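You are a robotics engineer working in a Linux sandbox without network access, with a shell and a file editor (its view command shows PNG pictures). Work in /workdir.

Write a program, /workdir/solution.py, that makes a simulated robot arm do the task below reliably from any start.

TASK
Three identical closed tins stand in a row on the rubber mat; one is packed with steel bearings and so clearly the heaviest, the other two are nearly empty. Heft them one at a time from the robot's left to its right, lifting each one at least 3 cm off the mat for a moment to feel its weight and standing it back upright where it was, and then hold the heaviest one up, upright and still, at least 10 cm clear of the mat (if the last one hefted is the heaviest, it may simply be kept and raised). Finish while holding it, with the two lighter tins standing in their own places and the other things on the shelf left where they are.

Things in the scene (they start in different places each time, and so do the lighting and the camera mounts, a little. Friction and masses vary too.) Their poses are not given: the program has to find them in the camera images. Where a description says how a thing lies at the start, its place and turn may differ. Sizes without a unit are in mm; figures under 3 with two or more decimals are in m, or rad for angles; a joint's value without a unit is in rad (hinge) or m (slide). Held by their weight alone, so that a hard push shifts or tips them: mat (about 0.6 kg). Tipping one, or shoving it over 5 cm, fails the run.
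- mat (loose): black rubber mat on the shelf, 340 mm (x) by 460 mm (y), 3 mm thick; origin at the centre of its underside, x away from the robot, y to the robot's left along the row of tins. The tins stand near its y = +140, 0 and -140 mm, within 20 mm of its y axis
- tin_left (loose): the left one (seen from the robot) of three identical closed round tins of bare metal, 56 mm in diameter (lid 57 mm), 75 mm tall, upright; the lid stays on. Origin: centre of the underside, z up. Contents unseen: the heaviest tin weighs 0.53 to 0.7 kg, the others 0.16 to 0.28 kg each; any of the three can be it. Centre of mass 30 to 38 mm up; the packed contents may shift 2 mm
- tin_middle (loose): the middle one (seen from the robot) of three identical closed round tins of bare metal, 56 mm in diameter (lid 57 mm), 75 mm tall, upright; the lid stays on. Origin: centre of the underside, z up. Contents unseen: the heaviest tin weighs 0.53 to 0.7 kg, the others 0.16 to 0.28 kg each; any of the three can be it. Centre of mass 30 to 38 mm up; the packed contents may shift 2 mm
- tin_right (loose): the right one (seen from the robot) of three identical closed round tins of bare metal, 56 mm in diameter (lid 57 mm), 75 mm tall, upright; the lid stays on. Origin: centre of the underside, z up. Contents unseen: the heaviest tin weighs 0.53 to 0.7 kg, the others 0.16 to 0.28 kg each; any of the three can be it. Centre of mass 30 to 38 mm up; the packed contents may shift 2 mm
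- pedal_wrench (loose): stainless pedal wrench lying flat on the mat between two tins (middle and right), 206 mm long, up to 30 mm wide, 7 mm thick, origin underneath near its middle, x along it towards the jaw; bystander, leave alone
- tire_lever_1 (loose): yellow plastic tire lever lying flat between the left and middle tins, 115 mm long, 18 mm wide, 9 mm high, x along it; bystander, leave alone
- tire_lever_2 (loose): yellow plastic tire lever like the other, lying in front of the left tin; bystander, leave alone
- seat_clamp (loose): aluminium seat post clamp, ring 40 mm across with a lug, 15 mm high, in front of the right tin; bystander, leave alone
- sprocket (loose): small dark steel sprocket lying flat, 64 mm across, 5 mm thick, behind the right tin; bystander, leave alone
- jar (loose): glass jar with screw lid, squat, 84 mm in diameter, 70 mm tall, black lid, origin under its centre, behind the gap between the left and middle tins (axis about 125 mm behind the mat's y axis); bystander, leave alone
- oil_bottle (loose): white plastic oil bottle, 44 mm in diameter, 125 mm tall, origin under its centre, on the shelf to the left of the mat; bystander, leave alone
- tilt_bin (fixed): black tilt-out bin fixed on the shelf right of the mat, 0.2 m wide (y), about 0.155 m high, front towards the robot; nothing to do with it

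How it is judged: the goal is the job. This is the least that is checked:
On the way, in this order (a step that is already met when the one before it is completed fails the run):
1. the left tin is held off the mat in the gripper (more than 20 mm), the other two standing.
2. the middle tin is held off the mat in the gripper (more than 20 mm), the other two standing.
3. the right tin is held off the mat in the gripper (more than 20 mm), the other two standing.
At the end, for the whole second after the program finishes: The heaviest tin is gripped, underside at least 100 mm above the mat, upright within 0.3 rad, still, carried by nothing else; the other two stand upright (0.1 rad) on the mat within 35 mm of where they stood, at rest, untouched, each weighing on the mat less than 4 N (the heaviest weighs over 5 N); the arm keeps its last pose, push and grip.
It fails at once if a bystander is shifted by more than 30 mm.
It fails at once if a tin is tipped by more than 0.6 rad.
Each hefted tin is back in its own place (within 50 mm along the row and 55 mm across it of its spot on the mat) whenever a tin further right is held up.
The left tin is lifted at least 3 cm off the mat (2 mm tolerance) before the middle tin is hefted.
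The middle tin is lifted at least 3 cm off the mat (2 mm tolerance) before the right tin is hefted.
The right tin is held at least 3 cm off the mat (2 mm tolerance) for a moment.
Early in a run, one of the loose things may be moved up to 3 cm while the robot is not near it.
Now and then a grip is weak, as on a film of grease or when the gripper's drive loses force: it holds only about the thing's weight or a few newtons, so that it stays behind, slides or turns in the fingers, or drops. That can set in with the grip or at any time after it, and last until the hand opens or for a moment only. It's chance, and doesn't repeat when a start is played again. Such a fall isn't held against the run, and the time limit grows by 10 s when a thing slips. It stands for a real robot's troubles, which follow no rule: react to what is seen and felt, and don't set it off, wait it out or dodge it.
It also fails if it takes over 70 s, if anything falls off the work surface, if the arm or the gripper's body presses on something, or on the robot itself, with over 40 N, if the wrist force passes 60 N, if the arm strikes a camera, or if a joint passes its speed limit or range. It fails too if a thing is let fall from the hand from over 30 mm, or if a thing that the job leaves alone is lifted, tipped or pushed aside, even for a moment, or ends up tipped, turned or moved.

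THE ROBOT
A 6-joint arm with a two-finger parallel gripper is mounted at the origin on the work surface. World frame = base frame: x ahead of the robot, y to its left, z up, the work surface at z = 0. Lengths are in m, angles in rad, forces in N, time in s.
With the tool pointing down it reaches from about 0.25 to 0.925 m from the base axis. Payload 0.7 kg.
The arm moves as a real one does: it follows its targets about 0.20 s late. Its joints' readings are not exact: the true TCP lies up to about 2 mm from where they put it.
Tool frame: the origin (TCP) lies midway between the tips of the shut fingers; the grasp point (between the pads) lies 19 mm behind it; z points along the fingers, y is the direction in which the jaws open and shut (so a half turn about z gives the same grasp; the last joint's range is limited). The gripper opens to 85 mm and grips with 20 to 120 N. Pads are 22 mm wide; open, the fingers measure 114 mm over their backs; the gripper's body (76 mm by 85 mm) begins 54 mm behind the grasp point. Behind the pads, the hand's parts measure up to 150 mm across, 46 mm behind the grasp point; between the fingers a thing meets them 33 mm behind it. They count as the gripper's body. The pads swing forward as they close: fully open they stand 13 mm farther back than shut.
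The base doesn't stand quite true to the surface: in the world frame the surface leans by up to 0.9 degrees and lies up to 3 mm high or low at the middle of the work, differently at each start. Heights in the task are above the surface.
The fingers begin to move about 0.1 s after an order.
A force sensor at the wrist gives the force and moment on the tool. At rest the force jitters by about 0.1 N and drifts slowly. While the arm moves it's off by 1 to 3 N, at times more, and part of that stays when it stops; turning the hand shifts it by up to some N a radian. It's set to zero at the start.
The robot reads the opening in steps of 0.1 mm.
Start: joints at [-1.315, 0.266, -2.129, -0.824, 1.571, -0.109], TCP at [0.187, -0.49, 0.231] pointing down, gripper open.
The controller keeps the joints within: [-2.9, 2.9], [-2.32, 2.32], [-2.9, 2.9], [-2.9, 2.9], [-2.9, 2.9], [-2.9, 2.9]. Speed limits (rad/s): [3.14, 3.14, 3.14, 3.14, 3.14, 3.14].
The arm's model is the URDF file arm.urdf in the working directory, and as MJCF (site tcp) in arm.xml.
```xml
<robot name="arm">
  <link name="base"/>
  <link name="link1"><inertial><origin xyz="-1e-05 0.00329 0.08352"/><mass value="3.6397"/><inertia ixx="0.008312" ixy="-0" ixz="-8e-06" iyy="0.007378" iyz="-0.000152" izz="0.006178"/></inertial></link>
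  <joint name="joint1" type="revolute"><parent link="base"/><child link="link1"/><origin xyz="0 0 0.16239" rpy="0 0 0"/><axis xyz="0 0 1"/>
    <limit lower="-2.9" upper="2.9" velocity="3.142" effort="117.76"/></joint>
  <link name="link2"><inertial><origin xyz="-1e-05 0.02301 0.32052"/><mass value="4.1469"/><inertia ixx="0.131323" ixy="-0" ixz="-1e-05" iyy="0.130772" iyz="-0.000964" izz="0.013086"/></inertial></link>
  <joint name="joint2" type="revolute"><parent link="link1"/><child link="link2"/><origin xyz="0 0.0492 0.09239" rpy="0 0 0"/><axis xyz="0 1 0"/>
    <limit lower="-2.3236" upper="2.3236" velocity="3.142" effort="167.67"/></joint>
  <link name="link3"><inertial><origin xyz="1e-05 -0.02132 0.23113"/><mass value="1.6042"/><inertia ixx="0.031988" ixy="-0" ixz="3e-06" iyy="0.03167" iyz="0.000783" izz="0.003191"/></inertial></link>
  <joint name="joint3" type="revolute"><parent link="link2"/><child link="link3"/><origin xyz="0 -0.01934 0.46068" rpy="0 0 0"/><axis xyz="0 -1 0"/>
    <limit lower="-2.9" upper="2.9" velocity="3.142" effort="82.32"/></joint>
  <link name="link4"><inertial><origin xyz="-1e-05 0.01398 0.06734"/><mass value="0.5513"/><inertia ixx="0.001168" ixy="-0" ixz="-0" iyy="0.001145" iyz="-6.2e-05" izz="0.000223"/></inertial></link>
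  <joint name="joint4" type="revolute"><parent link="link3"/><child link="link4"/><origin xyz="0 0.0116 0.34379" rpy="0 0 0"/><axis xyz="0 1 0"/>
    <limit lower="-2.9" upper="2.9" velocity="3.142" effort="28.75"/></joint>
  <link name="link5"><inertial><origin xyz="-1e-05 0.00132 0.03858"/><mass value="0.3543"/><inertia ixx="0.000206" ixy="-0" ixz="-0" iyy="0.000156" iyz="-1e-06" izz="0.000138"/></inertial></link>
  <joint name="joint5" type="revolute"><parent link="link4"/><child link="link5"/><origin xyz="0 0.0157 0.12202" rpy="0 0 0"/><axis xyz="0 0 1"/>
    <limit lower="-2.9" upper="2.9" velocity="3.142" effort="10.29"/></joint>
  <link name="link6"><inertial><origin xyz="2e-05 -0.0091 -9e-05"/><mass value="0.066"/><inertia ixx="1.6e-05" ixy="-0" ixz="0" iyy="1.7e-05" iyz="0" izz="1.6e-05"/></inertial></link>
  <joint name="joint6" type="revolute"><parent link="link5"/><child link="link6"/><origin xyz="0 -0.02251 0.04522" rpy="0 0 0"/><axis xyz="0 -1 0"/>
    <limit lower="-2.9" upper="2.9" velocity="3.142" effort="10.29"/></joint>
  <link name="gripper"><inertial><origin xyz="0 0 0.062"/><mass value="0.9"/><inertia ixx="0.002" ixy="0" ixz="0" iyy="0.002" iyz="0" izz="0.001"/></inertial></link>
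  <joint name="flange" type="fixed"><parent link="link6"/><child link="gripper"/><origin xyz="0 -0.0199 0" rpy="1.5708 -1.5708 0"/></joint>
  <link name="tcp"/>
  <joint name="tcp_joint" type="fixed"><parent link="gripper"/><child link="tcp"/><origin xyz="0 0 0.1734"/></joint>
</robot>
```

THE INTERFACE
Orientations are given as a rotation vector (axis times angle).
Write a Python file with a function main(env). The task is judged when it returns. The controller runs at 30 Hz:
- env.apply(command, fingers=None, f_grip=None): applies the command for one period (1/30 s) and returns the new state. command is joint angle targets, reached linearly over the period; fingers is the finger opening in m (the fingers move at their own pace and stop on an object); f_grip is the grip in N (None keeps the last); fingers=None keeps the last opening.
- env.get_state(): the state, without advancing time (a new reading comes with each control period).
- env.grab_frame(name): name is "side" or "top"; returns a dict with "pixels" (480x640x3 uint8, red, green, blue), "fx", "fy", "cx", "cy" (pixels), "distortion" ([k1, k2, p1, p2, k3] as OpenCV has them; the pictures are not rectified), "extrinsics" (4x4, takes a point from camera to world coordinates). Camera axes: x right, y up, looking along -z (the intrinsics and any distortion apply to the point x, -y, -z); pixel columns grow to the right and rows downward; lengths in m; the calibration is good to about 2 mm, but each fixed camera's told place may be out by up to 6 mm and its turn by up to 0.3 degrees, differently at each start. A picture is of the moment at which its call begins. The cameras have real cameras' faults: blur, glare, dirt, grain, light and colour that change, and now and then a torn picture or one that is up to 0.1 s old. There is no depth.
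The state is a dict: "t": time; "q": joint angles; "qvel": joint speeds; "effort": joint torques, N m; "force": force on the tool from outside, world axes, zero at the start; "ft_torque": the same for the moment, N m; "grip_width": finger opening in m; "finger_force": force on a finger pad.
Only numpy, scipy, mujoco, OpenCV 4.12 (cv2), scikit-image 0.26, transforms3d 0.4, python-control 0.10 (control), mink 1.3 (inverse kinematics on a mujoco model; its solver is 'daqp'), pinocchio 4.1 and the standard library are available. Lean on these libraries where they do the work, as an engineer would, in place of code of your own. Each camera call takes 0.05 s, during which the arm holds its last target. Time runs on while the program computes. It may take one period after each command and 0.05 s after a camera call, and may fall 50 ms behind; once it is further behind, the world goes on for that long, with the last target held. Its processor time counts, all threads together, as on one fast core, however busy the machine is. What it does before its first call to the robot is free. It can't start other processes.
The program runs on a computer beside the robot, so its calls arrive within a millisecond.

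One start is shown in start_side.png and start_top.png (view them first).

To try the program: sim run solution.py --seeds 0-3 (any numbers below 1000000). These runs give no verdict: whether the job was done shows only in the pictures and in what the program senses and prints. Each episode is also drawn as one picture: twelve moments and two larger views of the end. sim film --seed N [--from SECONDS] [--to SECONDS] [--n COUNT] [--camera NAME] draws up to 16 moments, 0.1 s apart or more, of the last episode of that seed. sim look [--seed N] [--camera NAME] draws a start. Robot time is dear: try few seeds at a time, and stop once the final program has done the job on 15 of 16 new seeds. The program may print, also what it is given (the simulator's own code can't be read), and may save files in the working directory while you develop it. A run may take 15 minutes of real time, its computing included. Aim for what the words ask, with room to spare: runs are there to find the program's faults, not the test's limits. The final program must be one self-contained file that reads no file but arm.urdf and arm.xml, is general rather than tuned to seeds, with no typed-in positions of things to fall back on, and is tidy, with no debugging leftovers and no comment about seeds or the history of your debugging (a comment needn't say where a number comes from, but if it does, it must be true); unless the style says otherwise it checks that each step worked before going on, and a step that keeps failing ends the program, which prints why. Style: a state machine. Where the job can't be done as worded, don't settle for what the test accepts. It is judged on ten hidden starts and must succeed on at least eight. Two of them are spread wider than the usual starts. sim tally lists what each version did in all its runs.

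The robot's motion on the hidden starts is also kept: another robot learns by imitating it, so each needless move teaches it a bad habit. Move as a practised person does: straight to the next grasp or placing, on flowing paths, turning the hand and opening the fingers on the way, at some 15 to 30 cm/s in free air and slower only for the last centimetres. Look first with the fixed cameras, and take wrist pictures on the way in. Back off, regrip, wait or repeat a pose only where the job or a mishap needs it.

View /workdir/start_side.png

View /workdir/start_top.png

```bash
cd /workdir; ls -la; cat arm.xml; sim --help; sim run --help; sim look --help; sim film --help; nproc
```

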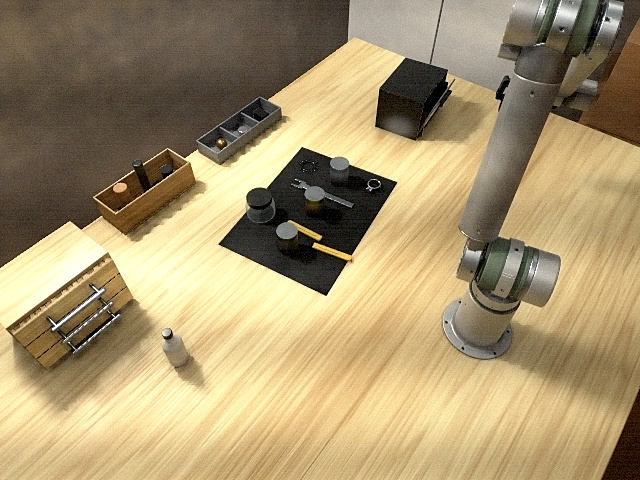

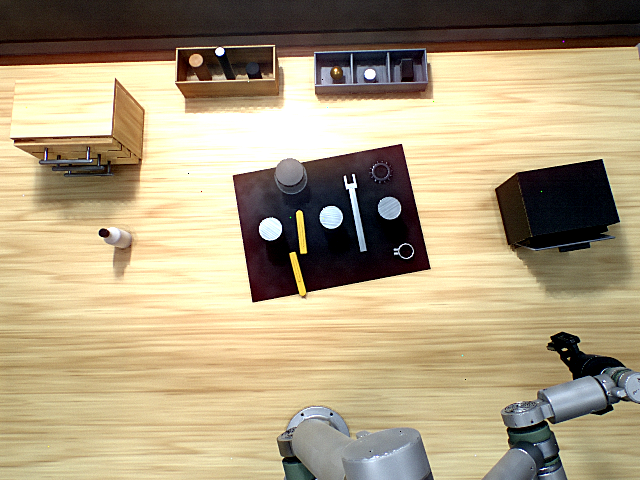

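```text
total 1100
drwxr-xr-x  3 agent agent   4096 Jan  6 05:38 .
drwxr-xr-x 23 root  root    4096 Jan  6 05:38 ..
-rw-r--r--  1 agent agent   3029 Jan  1  1970 arm.urdf
-rw-r--r--  1 agent agent   2070 Jan  1  1970 arm.xml
drwxr-xr-x  2 agent agent   4096 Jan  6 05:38 pics
-rw-r--r--  1 agent agent 613495 Jan  1  1970 start_side.png
-rw-r--r--  1 agent agent 488116 Jan  1  1970 start_top.png
<mujoco model="arm">
  <compiler angle="radian" eulerseq="XYZ"/>
  <worldbody>
    <body name="link1" pos="0 0 0.16239" euler="0 0 0">
      <joint name="joint1" axis="0 0 1" range="-2.9 2.9" armature="2.61"/>
      <inertial pos="-1e-05 0.00329 0.08352" mass="3.6397" fullinertia="0.008312 0.007378 0.006178 -0 -8e-06 -0.000152"/>
      <body name="link2" pos="0 0.0492 0.09239" euler="0 0 0">
        <joint name="joint2" axis="0 1 0" range="-2.3236 2.3236" armature="4.22"/>
        <inertial pos="-1e-05 0.02301 0.32052" mass="4.1469" fullinertia="0.131323 0.130772 0.013086 -0 -1e-05 -0.000964"/>
        <body name="link3" pos="0 -0.01934 0.46068" euler="0 0 0">
          <joint name="joint3" axis="0 -1 0" range="-2.9 2.9" armature="0.944"/>
          <inertial pos="1e-05 -0.02132 0.23113" mass="1.6042" fullinertia="0.031988 0.03167 0.003191 -0 3e-06 0.000783"/>
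          <body name="link4" pos="0 0.0116 0.34379" euler="0 0 0">
            <joint name="joint4" axis="0 1 0" range="-2.9 2.9" armature="0.153"/>
            <inertial pos="-1e-05 0.01398 0.06734" mass="0.5513" fullinertia="0.001168 0.001145 0.000223 -0 -0 -6.2e-05"/>
            <body name="link5" pos="0 0.0157 0.12202" euler="0 0 0">
              <joint name="joint5" axis="0 0 1" range="-2.9 2.9" armature="0.0351"/>
              <inertial pos="-1e-05 0.00132 0.03858" mass="0.3543" fullinertia="0.000206 0.000156 0.000138 -0 -0 -1e-06"/>
              <body name="link6" pos="0 -0.02251 0.04522" euler="0 0 0">
                <joint name="joint6" axis="0 -1 0" range="-2.9 2.9" armature="0.0277"/>
                <inertial pos="2e-05 -0.0091 -9e-05" mass="0.066" fullinertia="1.6e-05 1.7e-05 1.6e-05 -0 0 0"/>
                <body name="gripper" pos="0 -0.0199 0" euler="1.5708 -1.5708 0">
                  <inertial pos="0 0 0.062" mass="0.9" diaginertia="0.002 0.002 0.001"/>
                  <site name="tcp" pos="0 0 0.1734"/>
                </body>
              </body>
            </body>
          </body>
        </body>
      </body>
    </body>
  </worldbody>
</mujoco>usage: sim [-h] {run,look,film,tally} ...

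positional arguments:
  {run,look,film,tally}

options:
  -h, --help            show this help message and exit
usage: sim run [-h] [--seeds SEEDS] [--film] program

positional arguments:
  program

options:
  -h, --help     show this help message and exit
  --seeds SEEDS
  --film
usage: sim look [-h] [--seed SEED] [--camera CAMERA]

options:
  -h, --help       show this help message and exit
  --seed SEED
  --camera CAMERA
usage: sim film [-h] [--seed SEED] [--from START] [--to STOP] [--n N]
                [--camera CAMERA]

options:
  -h, --help       show this help message and exit
  --seed SEED
  --from START
  --to STOP
  --n N
  --camera CAMERA
4
```

```bash
cd /workdir; mkdir -p data; cat > cap.py <<'E'
import pickle, os, time
def main(env):
    n=len(os.listdir('/workdir/data'))
    fr=[(c,env.grab_frame(c)) for c in ['top','side']*3]
    pickle.dump((fr,env.get_state()),open('/workdir/data/%d.pkl'%time.time_ns(),'wb'))
    print(env.get_state())
    for c,f in fr[:2]: print({k:v for k,v in f.items() if k!='pixels'})
E
time sim run cap.py --seeds 0-1; ls data pics; sim look --seed 2; ls pics; sim tally
```

```text
seed 0: ran (1.6 s)
  peaks (forces smoothed over 0.04 s; joint_speed as a share of its limit): {'wrist_N': 0.01, 'joint_speed': 0.0}
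  printed:
    {'t': 0.3, 'q': array([-1.31507854,  0.26621396, -2.12905638, -0.82313511,  1.5707869 ,
           -0.10909968]), 'qvel': array([-9.37897692e-06,  1.29013336e-03, -2.38459683e-04,  8.29680678e-05,
           -2.62501952e-04,  7.94620428e-05]), 'effort': array([-6.34957385e-02, -2.27848363e+01,  1.21207907e+01, -2.50076678e+00,
            1.28263873e-02, -1.81640942e-03]), 'force': array([-0.06240165,  0.01329794, -0.03804209]), 'ft_torque': array([ 0.00480178,  0.00574678, -0.00594566]), 'finger_force': 0.0, 'grip_width': 0.08536200000000001}
    {'fx': 489.59, 'fy': 489.59, 'cx': 316.41, 'cy': 217.19, 'distortion': array([0., 0., 0., 0., 0.]), 'extrinsics': array([[-0.02493059,  0.97975694, -0.19863234,  0.29719853],
           [-0.99963406, -0.02651866, -0.0053384 , -0.04574607],
           [-0.0104978 ,  0.19842656,  0.98005954,  1.25041736],
           [ 0.        ,  0.        ,  0.        ,  1.        ]])}
    {'fx': 487.3, 'fy': 487.3, 'cx': 311.8, 'cy': 209.8, 'distortion': array([ 0.16, -0.22,  0.  ,  0.  ,  0.  ]), 'extrinsics': array([[-0.75267141,  0.49704802, -0.43177427, -0.05436523],
           [-0.65835999, -0.56129634,  0.50150627,  0.65536962],
           [ 0.00691938,  0.66173234,  0.74970823,  1.0703812 ],
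           [ 0.        ,  0.        ,  0.        ,  1.        ]])}
seed 1: ran (1.6 s)
  peaks (forces smoothed over 0.04 s; joint_speed as a share of its limit): {'wrist_N': 0.02, 'joint_speed': 0.0}
  printed:
    {'t': 0.3, 'q': array([-1.3151109 ,  0.26622687, -2.12905352, -0.82314752,  1.57078443,
           -0.10907947]), 'qvel': array([-0.00126043,  0.00051217,  0.00185135, -0.00037766,  0.00016303,
            0.00043665]), 'effort': array([ 2.06746728e-01, -1.66692307e+01,  9.20690594e+00, -2.52098123e+00,
            1.31025350e-02, -1.04865880e-02]), 'force': array([-0.08042781, -0.06872244,  0.00330846]), 'ft_torque': array([-0.00139451,  0.00189461, -0.0047557 ]), 'finger_force': 0.0, 'grip_width': 0.08536200000000001}
    {'fx': 489.59, 'fy': 489.59, 'cx': 316.41, 'cy': 217.19, 'distortion': array([0., 0., 0., 0., 0.]), 'extrinsics': array([[-3.95727044e-02,  9.80204459e-01, -1.93992833e-01,
             2.95153164e-01],
           [-9.99184338e-01, -4.03808612e-02, -2.11728159e-04,
            -2.36890534e-02],
           [-8.04113454e-03,  1.93826222e-01,  9.81002924e-01,
             1.27180009e+00],
           [ 0.00000000e+00,  0.00000000e+00,  0.00000000e+00,
             1.00000000e+00]])}
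    {'fx': 487.3, 'fy': 487.3, 'cx': 311.8, 'cy': 209.8, 'distortion': array([ 0.16, -0.22,  0.  ,  0.  ,  0.  ]), 'extrinsics': array([[-0.77461068,  0.47462333, -0.41798443, -0.04166372],
           [-0.63242612, -0.58542117,  0.50726646,  0.67949754],
           [-0.00393644,  0.65727829,  0.75363768,  1.08277026],
           [ 0.        ,  0.        ,  0.        ,  1.        ]])}
2 run
data:
1799214374278570372.pkl
1799214374376887080.pkl

pics:
picture: /workdir/pics/look_1.png
look_1.png
version 1, cap.py: 2 runs, on seeds 0-1; peak wrist force 0 N, highest fall 0 mm, largest shift of a thing to be left alone 0 mm
The program as it stands hasn't run.

real	0m4.855s
user	0m0.026s
sys	0m0.000s
```

```bash
cd /workdir; sed -i '/print/d' cap.py; sim run cap.py --seeds 2-15 | grep -c ran; ls data | wc -l
cat > mont.py <<'E'
import pickle,glob,cv2,numpy as np
fs=sorted(glob.glob('data/*.pkl'))
for k,n in ((0,'top'),(1,'side')):
    ims=[]
    for f in fs[:16]:
        im=pickle.load(open(f,'rb'))[0][k][1]['pixels'][...,::-1]
        ims.append(im[70:370,130:530])
    cv2.imwrite(f'pics/m_{n}.png',np.vstack([np.hstack(ims[i:i+4]) for i in range(0,16,4)]))
E
python3 mont.py
```

View /workdir/pics/m_top.png

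View /workdir/pics/m_side.png

```text
14
16
```

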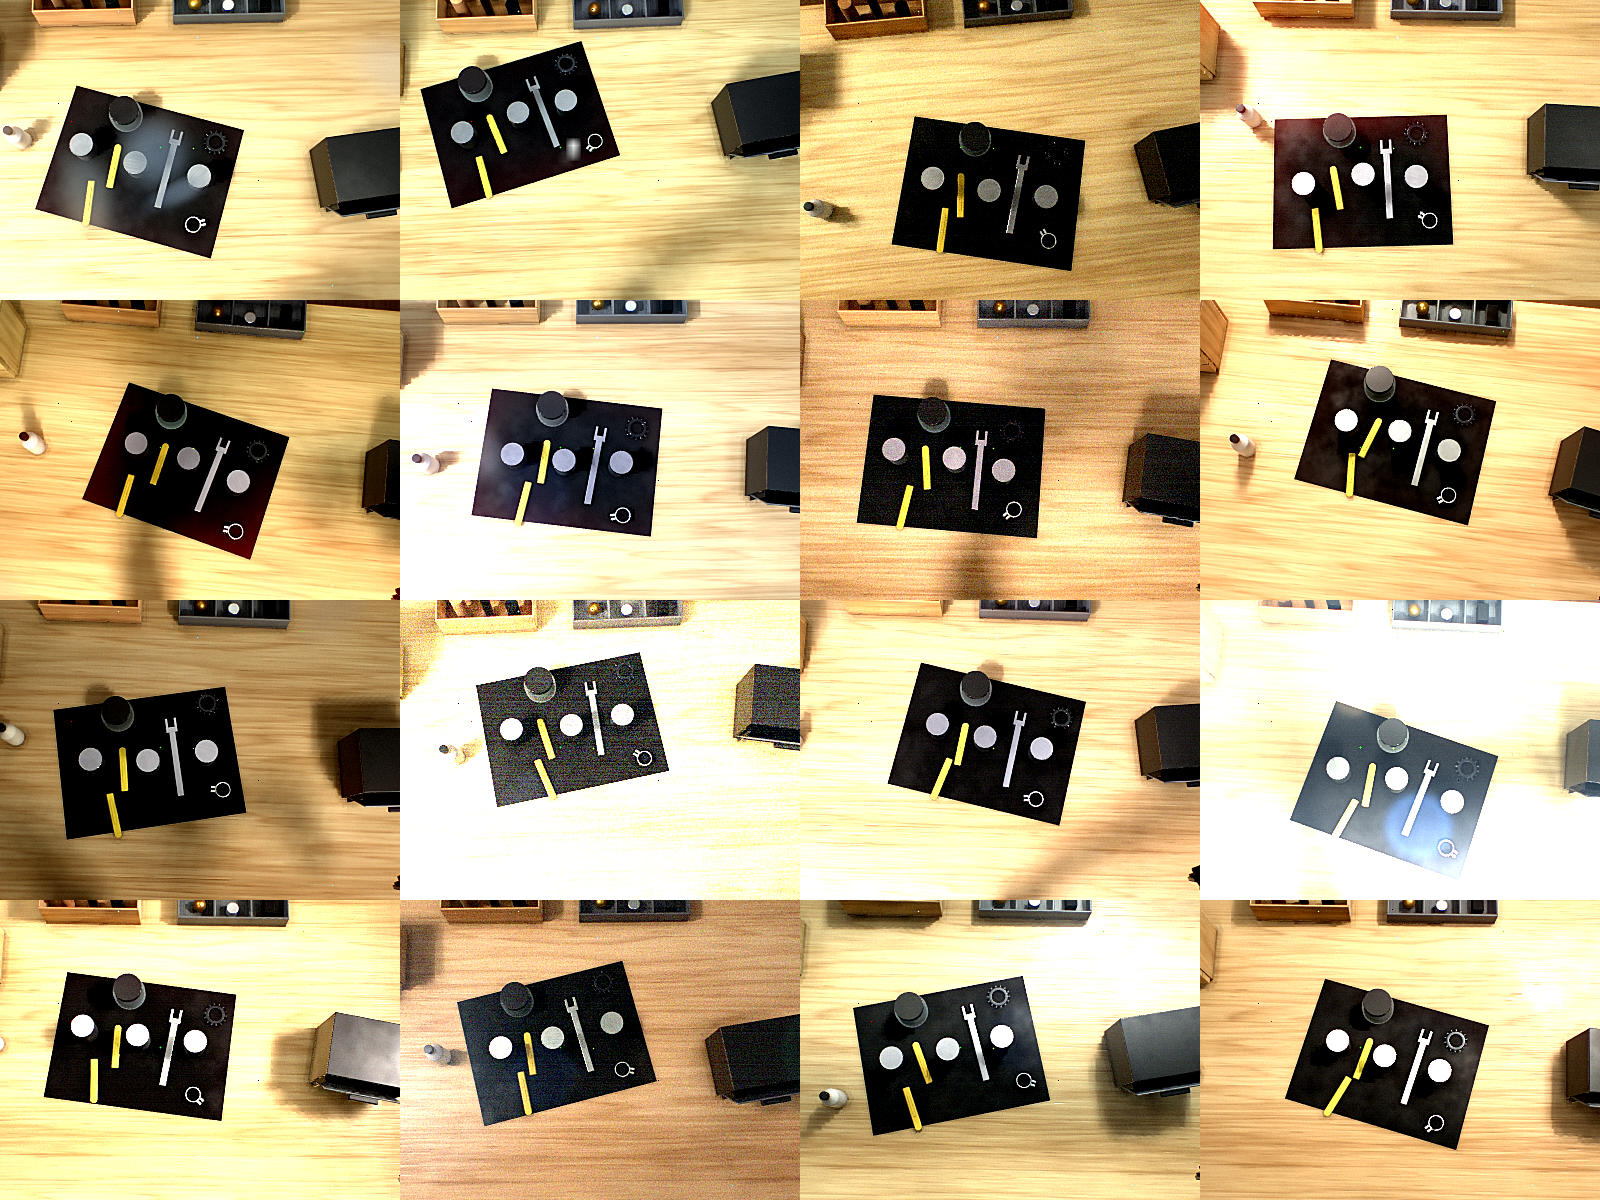

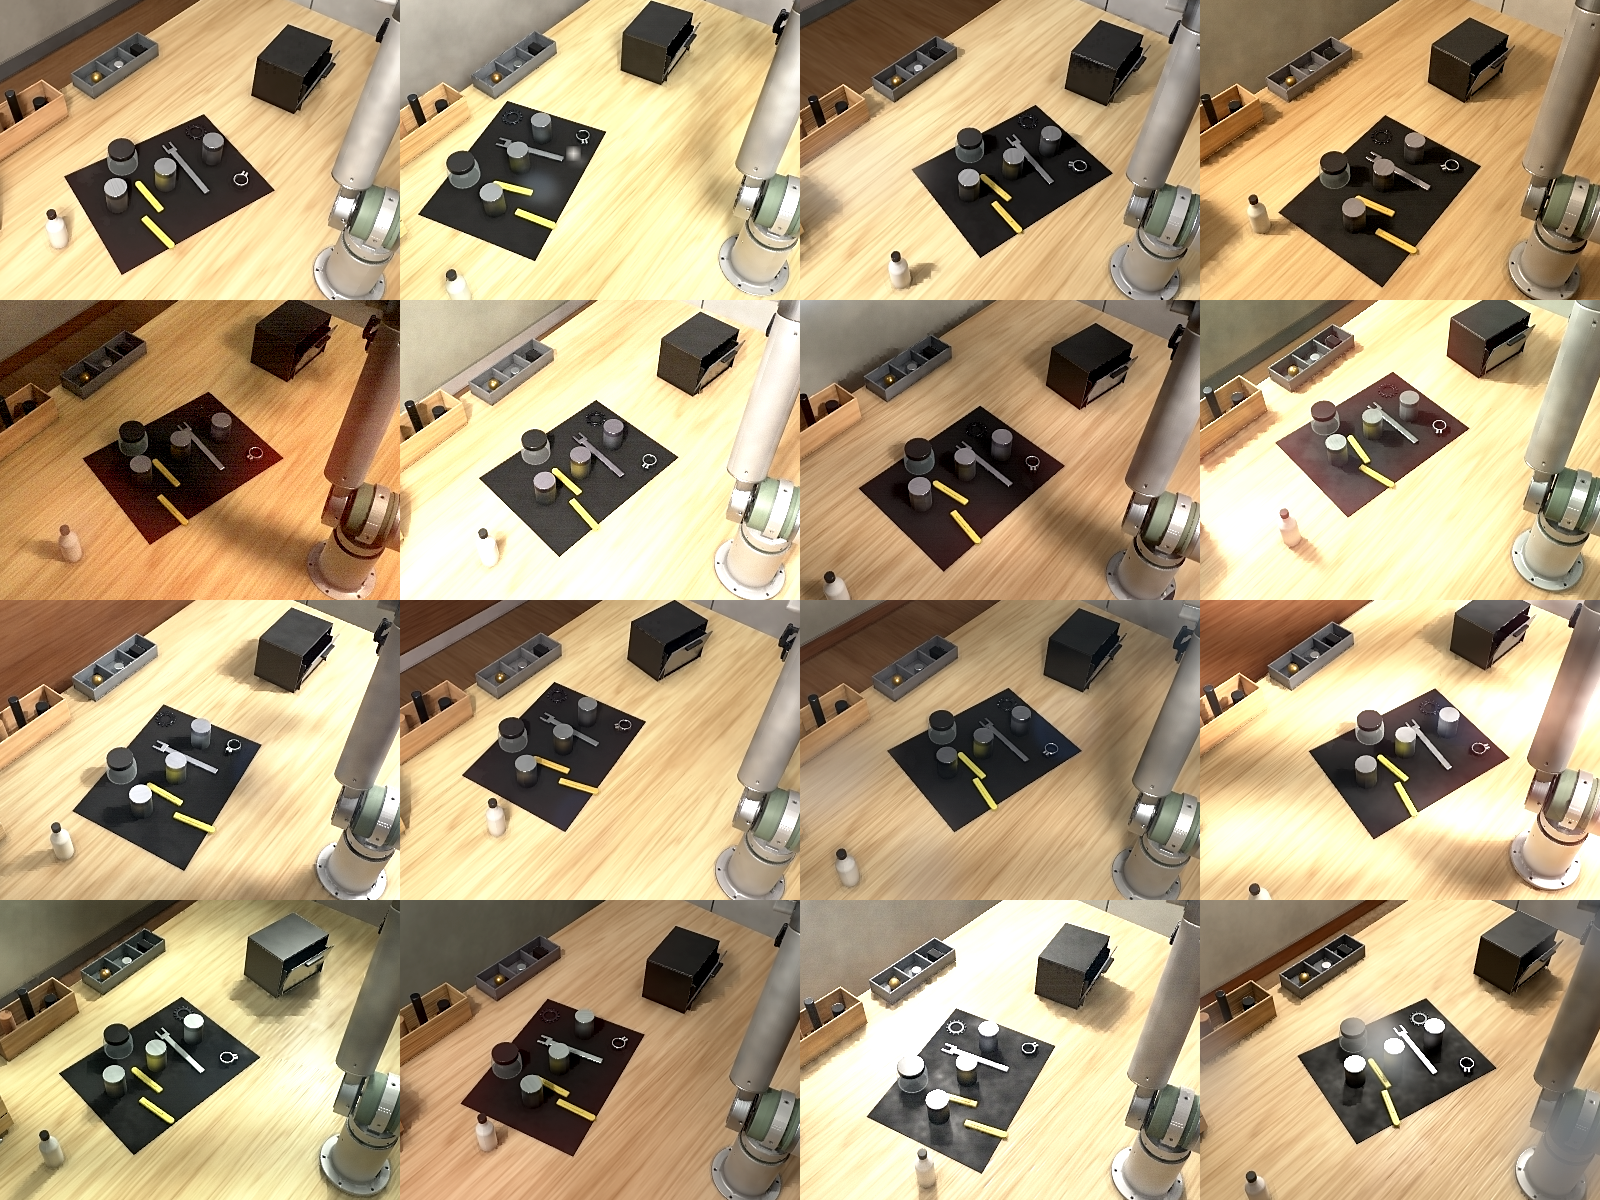

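```bash
cd /workdir; cat > per.py <<'E'
import itertools, cv2, numpy as np
from skimage.feature import peak_local_max
LID_R=0.0285; LID_Z=0.078
def plane_view(frame, centre, half, step, z):
    n = 2*np.round(np.array(half)/step).astype(int)+1
    corner = np.asarray(centre)-step*(n//2)
    to_cam = np.diag([1.,-1,-1]) @ np.linalg.inv(frame["extrinsics"])[:3]
    H = to_cam @ np.array([[0,step,corner[0]],[step,0,corner[1]],[0,0,z],[0,0,1]])
    K = np.array([[frame["fx"],0,frame["cx"]],[0,frame["fy"],frame["cy"]],[0,0,1]])
    maps = cv2.initUndistortRectifyMap(K,np.asarray(frame["distortion"],float),np.linalg.inv(H),np.eye(3),(int(n[1]),int(n[0])),cv2.CV_32FC1)
    grey = cv2.cvtColor(frame["pixels"],cv2.COLOR_RGB2GRAY).astype(np.float32)
    return cv2.remap(grey,*maps,cv2.INTER_LINEAR,borderMode=cv2.BORDER_REPLICATE), corner
def shifted(im,d):
    return cv2.warpAffine(im,np.float32([[1,0,-d[1]],[0,1,-d[0]]]),im.shape[::-1])
def find_lids(frame, centre, half, step, count, z=LID_Z):
    view,corner=plane_view(frame,centre,np.add(half,LID_R+0.006),step,z)
    view=cv2.GaussianBlur(view,(0,0),0.002/step)
    gx,gy=np.gradient(view,step*1000)
    rim=[]
    for a in np.linspace(0,2*np.pi,24,endpoint=False):
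        c,s=float(np.cos(a)),float(np.sin(a))
        edge=-(c*gx+s*gy)-np.abs(c*gy-s*gx)
        rim.append(shifted(np.sqrt(np.maximum(edge,0)),np.array([c,s])*LID_R/step))
    rim=np.array(rim)
    score=rim.mean(0)
    out=[]
    for i,j in peak_local_max(score,min_distance=int(0.02/step),num_peaks=count):
        r=rim[:,i,j]
        out.append((corner+step*np.array([i,j]),score[i,j]**2,np.mean(r>0.5*np.percentile(r,70))))
    return out
if __name__=='__main__':
    import pickle,glob,time
    np.set_printoptions(precision=1,suppress=True,linewidth=200)
    for n,f in enumerate(sorted(glob.glob('data/*.pkl'))):
        fr=pickle.load(open(f,'rb'))[0]
        t=time.process_time()
        c=find_lids(fr[0][1],(0.55,0),(0.33,0.5),0.0025,6)
        print(n,round(time.process_time()-t,3))
        for p,s,cov in c[:5]:
            r=[find_lids(x[1],p,(0.02,0.02),0.001,1)[0] for x in fr]
            P=np.array([x[0] for x in r])*1000
            print('  ',p*1000,'%.1f %.2f'%(s,cov),'side %.1f %.2f'%r[1][1:],P[1::2].mean(0)-P[0::2].mean(0),np.ptp(P[0::2],axis=0),np.ptp(P[1::2],axis=0))
E
python3 per.py
python3 -c "
import mujoco,numpy as np
m=mujoco.MjModel.from_xml_path('arm.xml');d=mujoco.MjData(m);d.qpos[:]=[-1.315, 0.266, -2.129, -0.824, 1.571, -0.109];mujoco.mj_forward(m,d);print(d.site_xpos,d.site_xmat.reshape(3,3),d.xpos)"
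```

```text
0 0.07
   [550. 220.] 27.1 1.00 side 26.3 1.00 [-11.  -1.] [0. 0.] [0. 0.]
   [465.  -67.5] 23.6 1.00 side 18.6 1.00 [-10.   3.] [0. 0.] [0. 0.]
   [502.5  87.5] 13.9 1.00 side 20.2 1.00 [-11.   1.] [0. 0.] [0. 0.]
   [340. -55.] 2.6 0.42 side 1.3 0.46 [-29.7 -34. ] [17.  3.] [0. 0.]
   [537.5 312.5] 2.2 0.38 side 1.4 0.46 [-6. 35.] [0. 0.] [0. 0.]
1 0.054
   [655.  25.] 26.0 1.00 side 13.7 0.88 [-0.3 -6.7] [0. 0.] [1. 1.]
   [630.  147.5] 24.6 1.00 side 14.3 0.88 [ 0. -8.] [0. 0.] [0. 0.]
   [582.5 287.5] 22.7 1.00 side 14.4 0.79 [ 0. -9.] [0. 0.] [0. 0.]
   [530.  20.] 2.5 0.54 side 1.7 0.42 [ -1.7 -21.3] [1. 1.] [1. 0.]
   [747.5 322.5] 2.4 0.46 side 1.6 0.33 [-19.    3.7] [1. 1.] [1. 0.]
2 0.057
   [475. 105.] 22.7 1.00 side 20.5 1.00 [2. 6.] [0. 0.] [0. 0.]
   [430. -30.] 16.3 1.00 side 11.7 0.79 [2. 7.] [0. 0.] [0. 0.]
   [ 402.5 -167.5] 16.0 1.00 side 13.7 0.96 [2.  9.7] [0. 1.] [0. 0.]
   [385.   62.5] 2.2 0.38 side 1.6 0.42 [-12.   12.3] [3. 1.] [3. 1.]
[[ 0.18736166 -0.49032774  0.23106955]] [[ 3.56755593e-01 -9.34197744e-01  1.48945050e-04]
 [-9.34197738e-01 -3.56755551e-01  2.49889101e-04]
 [-1.80308861e-04 -2.28293464e-04 -9.99999958e-01]] [[ 0.          0.          0.        ]
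 [ 0.          0.          0.16239   ]
 [ 0.04759914  0.01244838  0.25478   ]
 [ 0.05952887 -0.10960548  0.69925793]
 [ 0.12982612 -0.3325556   0.4469136 ]
 [ 0.17588828 -0.44663298  0.44688875]
 [ 0.18733293 -0.49037602  0.42436954]
 [ 0.18733583 -0.49037107  0.40446954]]
Traceback (most recent call last):
  File "/workdir/per.py", line 40, in <module>
    r=[find_lids(x[1],p,(0.02,0.02),0.001,1)[0] for x in fr]
       ~~~~~~~~~~~~~~~~~~~~~~~~~~~~~~~~~~~~~^^^
IndexError: list index out of range
```

```bash
cd /workdir; sed -i 's/num_peaks=count)/num_peaks=count,exclude_border=False)/; s/c\[:5\]/c[:4]/' per.py; python3 per.py | tail -n 65
```

```text
3 0.052
   [447.5  42.5] 33.5 1.00 side 11.9 0.79 [0. 3.] [0. 0.] [0. 0.]
   [420.  187.5] 32.2 1.00 side 10.9 0.75 [-1.  4.] [0. 0.] [0. 0.]
   [445.  -87.5] 31.5 1.00 side 12.5 0.88 [0. 4.] [0. 0.] [0. 0.]
   [ 347.5 -120. ] 2.6 0.46 side 1.3 0.54 [ -2.  -21.3] [0. 1.] [3. 0.]
4 0.054
   [ 460. -155.] 25.3 1.00 side 11.9 1.00 [3. 3.] [0. 0.] [0. 0.]
   [535.  107.5] 20.4 1.00 side 11.7 1.00 [1. 4.] [0. 0.] [0. 0.]
   [507.5 -27.5] 18.7 1.00 side 6.8 0.75 [1.7 3. ] [0. 0.] [1. 0.]
   [ 330. -150.] 2.4 0.46 side 1.3 0.54 [ -3.3 -14.3] [0. 1.] [19. 80.]
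5 0.054
   [512.5 147.5] 25.2 1.00 side 20.4 1.00 [1. 2.] [0. 0.] [0. 0.]
   [495.   22.5] 23.4 1.00 side 12.9 0.83 [1.  2.3] [0. 0.] [0. 1.]
   [ 487.5 -120. ] 22.9 1.00 side 13.4 0.92 [1. 3.] [0. 0.] [0. 0.]
   [ 350. -115.] 2.3 0.38 side 1.3 0.33 [-21.3  43.3] [0. 0.] [1. 1.]
6 0.053
   [512.5  40. ] 26.6 1.00 side 12.0 0.88 [6. 1.] [0. 0.] [0. 0.]
   [485.  -82.5] 25.9 1.00 side 13.6 1.00 [6. 0.] [0. 0.] [0. 0.]
   [532.5 187.5] 24.4 1.00 side 17.5 1.00 [7. 1.] [0. 0.] [0. 0.]
   [467.5 472.5] 2.5 0.62 side 1.4 0.58 [ 0.3 22.7] [0. 0.] [1. 1.]
7 0.053
   [587.5  92.5] 33.0 1.00 side 25.6 1.00 [4. 3.] [0. 0.] [0. 0.]
   [575. -45.] 32.5 1.00 side 13.0 0.88 [4. 5.] [0. 0.] [0. 0.]
   [ 537.5 -170. ] 28.3 1.00 side 16.8 1.00 [4. 6.] [0. 0.] [0. 0.]
   [ 432.5 -167.5] 2.6 0.38 side 1.4 0.33 [-13.3  53.3] [0. 0.] [14.  7.]
8 0.044
   [527.5 -92.5] 26.9 1.00 side 9.3 0.71 [-4. -4.] [0. 0.] [0. 0.]
   [500.  50.] 25.5 1.00 side 17.7 0.79 [-4. -5.] [0. 0.] [0. 0.]
   [497.5 190. ] 19.3 1.00 side 27.2 0.92 [-4. -4.] [0. 0.] [0. 0.]
   [557.5 375. ] 3.0 0.62 side 2.7 0.62 [  1. -23.] [0. 0.] [2. 0.]
9 0.053
   [602.5   5. ] 30.1 1.00 side 11.7 0.92 [-13.3  14. ] [1. 0.] [0. 0.]
   [ 625. -125.] 28.9 1.00 side 7.4 0.79 [-12.  17.] [0. 0.] [0. 0.]
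   [600.  157.5] 26.6 1.00 side 11.8 0.83 [-14.  13.] [0. 0.] [0. 0.]
   [545. -45.] 2.1 0.46 side 0.7 0.42 [-54.7 -11.3] [55. 53.] [0. 0.]
10 0.052
   [ 517.5 -177.5] 29.3 1.00 side 10.0 1.00 [-3. 11.] [0. 0.] [0. 0.]
   [572.5  82.5] 27.4 1.00 side 7.9 0.92 [-4. 10.] [0. 0.] [0. 0.]
   [542.5 -37.5] 27.1 1.00 side 5.9 0.83 [-3. 10.] [0. 0.] [0. 0.]
   [ 400.  -162.5] 2.7 0.46 side 1.1 0.58 [-15. -47.] [0. 0.] [0. 0.]
11 0.054
   [467.5 100. ] 23.8 1.00 side 22.1 1.00 [11.  2.] [0. 0.] [0. 0.]
   [452.5 -45. ] 22.5 1.00 side 16.5 0.92 [11.7  2.7] [0. 0.] [1. 1.]
   [ 402.5 -185. ] 20.1 1.00 side 21.7 1.00 [12.  1.] [0. 0.] [0. 0.]
   [542.5 -35. ] 1.8 0.33 side 1.4 0.33 [ 39.  -57.7] [0. 6.] [0. 0.]
12 0.051
   [547.5 -55. ] 34.5 1.00 side 28.4 1.00 [4. 0.] [0. 0.] [0. 0.]
   [585. 225.] 33.3 1.00 side 26.7 1.00 [0. 3.] [0. 0.] [0. 0.]
   [562.5  87.5] 31.3 1.00 side 26.7 1.00 [2. 2.] [0. 0.] [0. 0.]
   [407.5 -47.5] 2.6 0.42 side 2.3 0.42 [-20.   43.7] [0. 0.] [0. 1.]
13 0.051
   [557.5  60. ] 30.5 1.00 side 13.7 0.79 [-10.  -2.] [0. 0.] [0. 0.]
   [535. 190.] 30.1 1.00 side 14.9 0.88 [-9.  -3.3] [0. 0.] [0. 1.]
   [595. -90.] 22.9 1.00 side 7.9 0.62 [-10.   0.] [0. 0.] [0. 0.]
   [702.5 210. ] 1.9 0.46 side 0.9 0.42 [-18.    4.7] [2. 3.] [0. 0.]
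14 0.045
   [507.5  62.5] 31.7 1.00 side 12.8 0.62 [ 4. -3.] [0. 0.] [0. 0.]
   [542.5 -70. ] 31.6 1.00 side 14.7 0.88 [ 5. -4.] [0. 0.] [0. 0.]
   [482.5 200. ] 31.5 1.00 side 19.7 0.83 [ 3. -3.] [0. 0.] [0. 0.]
   [ 442.5 -130. ] 2.4 0.38 side 1.2 0.38 [-28.3  40.3] [0. 0.] [17.  2.]
15 0.049
   [535. 110.] 33.7 1.00 side 28.3 1.00 [-6.  1.] [0. 0.] [0. 0.]
   [ 462.5 -145. ] 33.0 1.00 side 22.6 0.96 [-7.  4.] [0. 0.] [0. 0.]
   [497.5  -7.5] 33.0 1.00 side 15.8 1.00 [-6.  2.] [0. 0.] [0. 0.]
   [ 340.  -127.5] 2.6 0.42 side 1.7 0.38 [-24.  45.] [0. 0.] [0. 0.]
```

```bash
cd /workdir; mkdir -p logs; sed '/^if __name__/,$d' per.py > proto.py; cat >> proto.py <<'E'
import mujoco, mink, pickle, time
from scipy.spatial.transform import Rotation
def main(env):
    m=mujoco.MjModel.from_xml_path('arm.xml'); cfg=mink.Configuration(m); meas=mink.Configuration(m)
    task=mink.FrameTask('tcp','site',1.0,0.3)
    log=[];frames=[]
    s=env.get_state(); cfg.update(s['q'])
    T=cfg.get_transform_frame_to_world('tcp','site'); R=T.rotation().as_matrix()
    pose=np.r_[T.translation(),np.arctan2(R[1,0],R[0,0])]
    top,side=env.grab_frame('top'),env.grab_frame('side')
    c=sorted([x[0] for x in find_lids(top,(0.55,0),(0.33,0.5),0.0025,3)],key=lambda p:-p[1])
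    tins=[np.mean([find_lids(f,p,(0.02,0.02),0.001,1)[0][0] for f in (top,side)],0) for p in c]
    row=tins[0]-tins[2]; yaw=np.arctan2(-row[0],row[1])
    def step(p,tag,**k):
        R=Rotation.from_euler('xz',[np.pi,p[3]]).as_matrix()
        task.set_target(mink.SE3.from_rotation_and_translation(mink.SO3.from_matrix(R),p[:3]))
        for _ in range(2): cfg.integrate_inplace(mink.solve_ik(cfg,[task],1.0,'daqp',1e-6),1.0)
        s=env.apply(cfg.q,**k); meas.update(s['q'])
        log.append(dict(s,tag=tag,cmd=p.copy(),tcp=meas.get_transform_frame_to_world('tcp','site').translation()))
    def move(strokes,tag):
        nonlocal pose
        for t in np.arange(1/30,max(a+b for a,b,_ in strokes)+1/30,1/30):
            p=pose.copy()
            for a,b,d in strokes:
                u=np.clip((t-a)/b,0,1); p+=np.array(d)*u**3*(10-15*u+6*u*u)
            step(p,tag)
            if tag=='first' and round(t*30) in (45,57,69,84): snap()
        pose=p
    def snap(): frames.append((log[-1]['t'],log[-1]['tag'],env.grab_frame('top'),env.grab_frame('side')))
    def wait(T,tag,**k):
        for _ in range(int(T*30)): step(pose,tag,**k)
    for i,p in enumerate(tins):
        if i==0: move([(0,3.3,np.r_[p,0.11,yaw]-pose),(2.8,0.9,[0,0,-0.072,0])],'first')
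        else: move([(0,0.6,[0,0,0.06,0]),(0.3,0.95,np.r_[p-pose[:2],0,0]),(0.95,0.8,[0,0,-0.06,0])],'hop')
        wait(0.5,'base'); wait(1.0,'grip',fingers=0.0,f_grip=60)
        move([(0,0.6,[0,0,0.05,0])],'lift'); wait(1.0,'weigh'); snap()
        move([(0,0.8,[0,0,-0.05,0])],'lower'); wait(0.4,'down'); wait(0.8,'open',fingers=0.085); snap()
    pickle.dump((log,frames,tins),open('/workdir/logs/p%d.pkl'%time.time_ns(),'wb'))
E
sim run proto.py --seeds 0; sim run proto.py --seeds 9-11
cat > plot.py <<'E'
import pickle,glob,sys,numpy as np,cv2
def panel(t,Y,lo,hi,name,tags):
    W,H=1800,150; im=np.full((H,W,3),255,np.uint8)
    X=(t/t[-1]*(W-1)).astype(int)
    for v in np.linspace(lo,hi,7):
        y=int((hi-v)/(hi-lo)*(H-1)); cv2.line(im,(0,y),(W,y),(225,225,225)); cv2.putText(im,'%.3g'%v,(0,y+4),0,.35,(0,0,0))
    for i in range(1,len(t)):
        if tags[i]!=tags[i-1]: cv2.line(im,(X[i],0),(X[i],H),(200,200,200)); cv2.putText(im,tags[i],(X[i],10),0,.35,(0,0,0))
    for y,c in zip(Y.T,[(0,0,255),(0,160,0),(255,0,0)]):
        cv2.polylines(im,[np.c_[X,np.clip((hi-y)/(hi-lo)*(H-1),0,H-1)].astype(np.int32)],False,c)
    cv2.putText(im,name,(50,25),0,.5,(0,0,0)); im[-1]=0; return im
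ims=[]
for f in sys.argv[1:]:
    log=pickle.load(open(f,'rb'))[0]; g=lambda k:np.array([l[k] for l in log]); t=g('t'); tags=g('tag')
    ims+=[panel(t,g('force'),-9,9,'F',tags),panel(t,g('ft_torque'),-.3,.3,'M',tags),panel(t,np.c_[g('grip_width')*1000,g('finger_force'),g('tcp')[:,2]*1000],0,180,'w ff z',tags)]
cv2.imwrite('pics/plot.png',np.vstack(ims))
E
python3 plot.py logs/p*
```

View /workdir/pics/plot.png

```text
seed 0: ran (24.93 s)
  peaks (forces smoothed over 0.04 s; joint_speed as a share of its limit): {'wrist_N': 17.31, 'joint_speed': 0.35}
seed 0 drawn, picture: /workdir/pics/film_17_0.png
1 run
seed 9: ran (24.93 s)
  peaks (forces smoothed over 0.04 s; joint_speed as a share of its limit): {'wrist_N': 32.03, 'joint_speed': 0.31}
seed 10: ran (24.93 s)
  peaks (forces smoothed over 0.04 s; joint_speed as a share of its limit): {'wrist_N': 26.88, 'joint_speed': 0.28}
seed 11: ran (24.93 s)
  peaks (forces smoothed over 0.04 s; joint_speed as a share of its limit): {'wrist_N': 20.21, 'joint_speed': 0.3}
seed 9 drawn, picture: /workdir/pics/film_20_9.png
seed 10 drawn, picture: /workdir/pics/film_20_10.png
seed 11 drawn, picture: /workdir/pics/film_20_11.png
3 run
```

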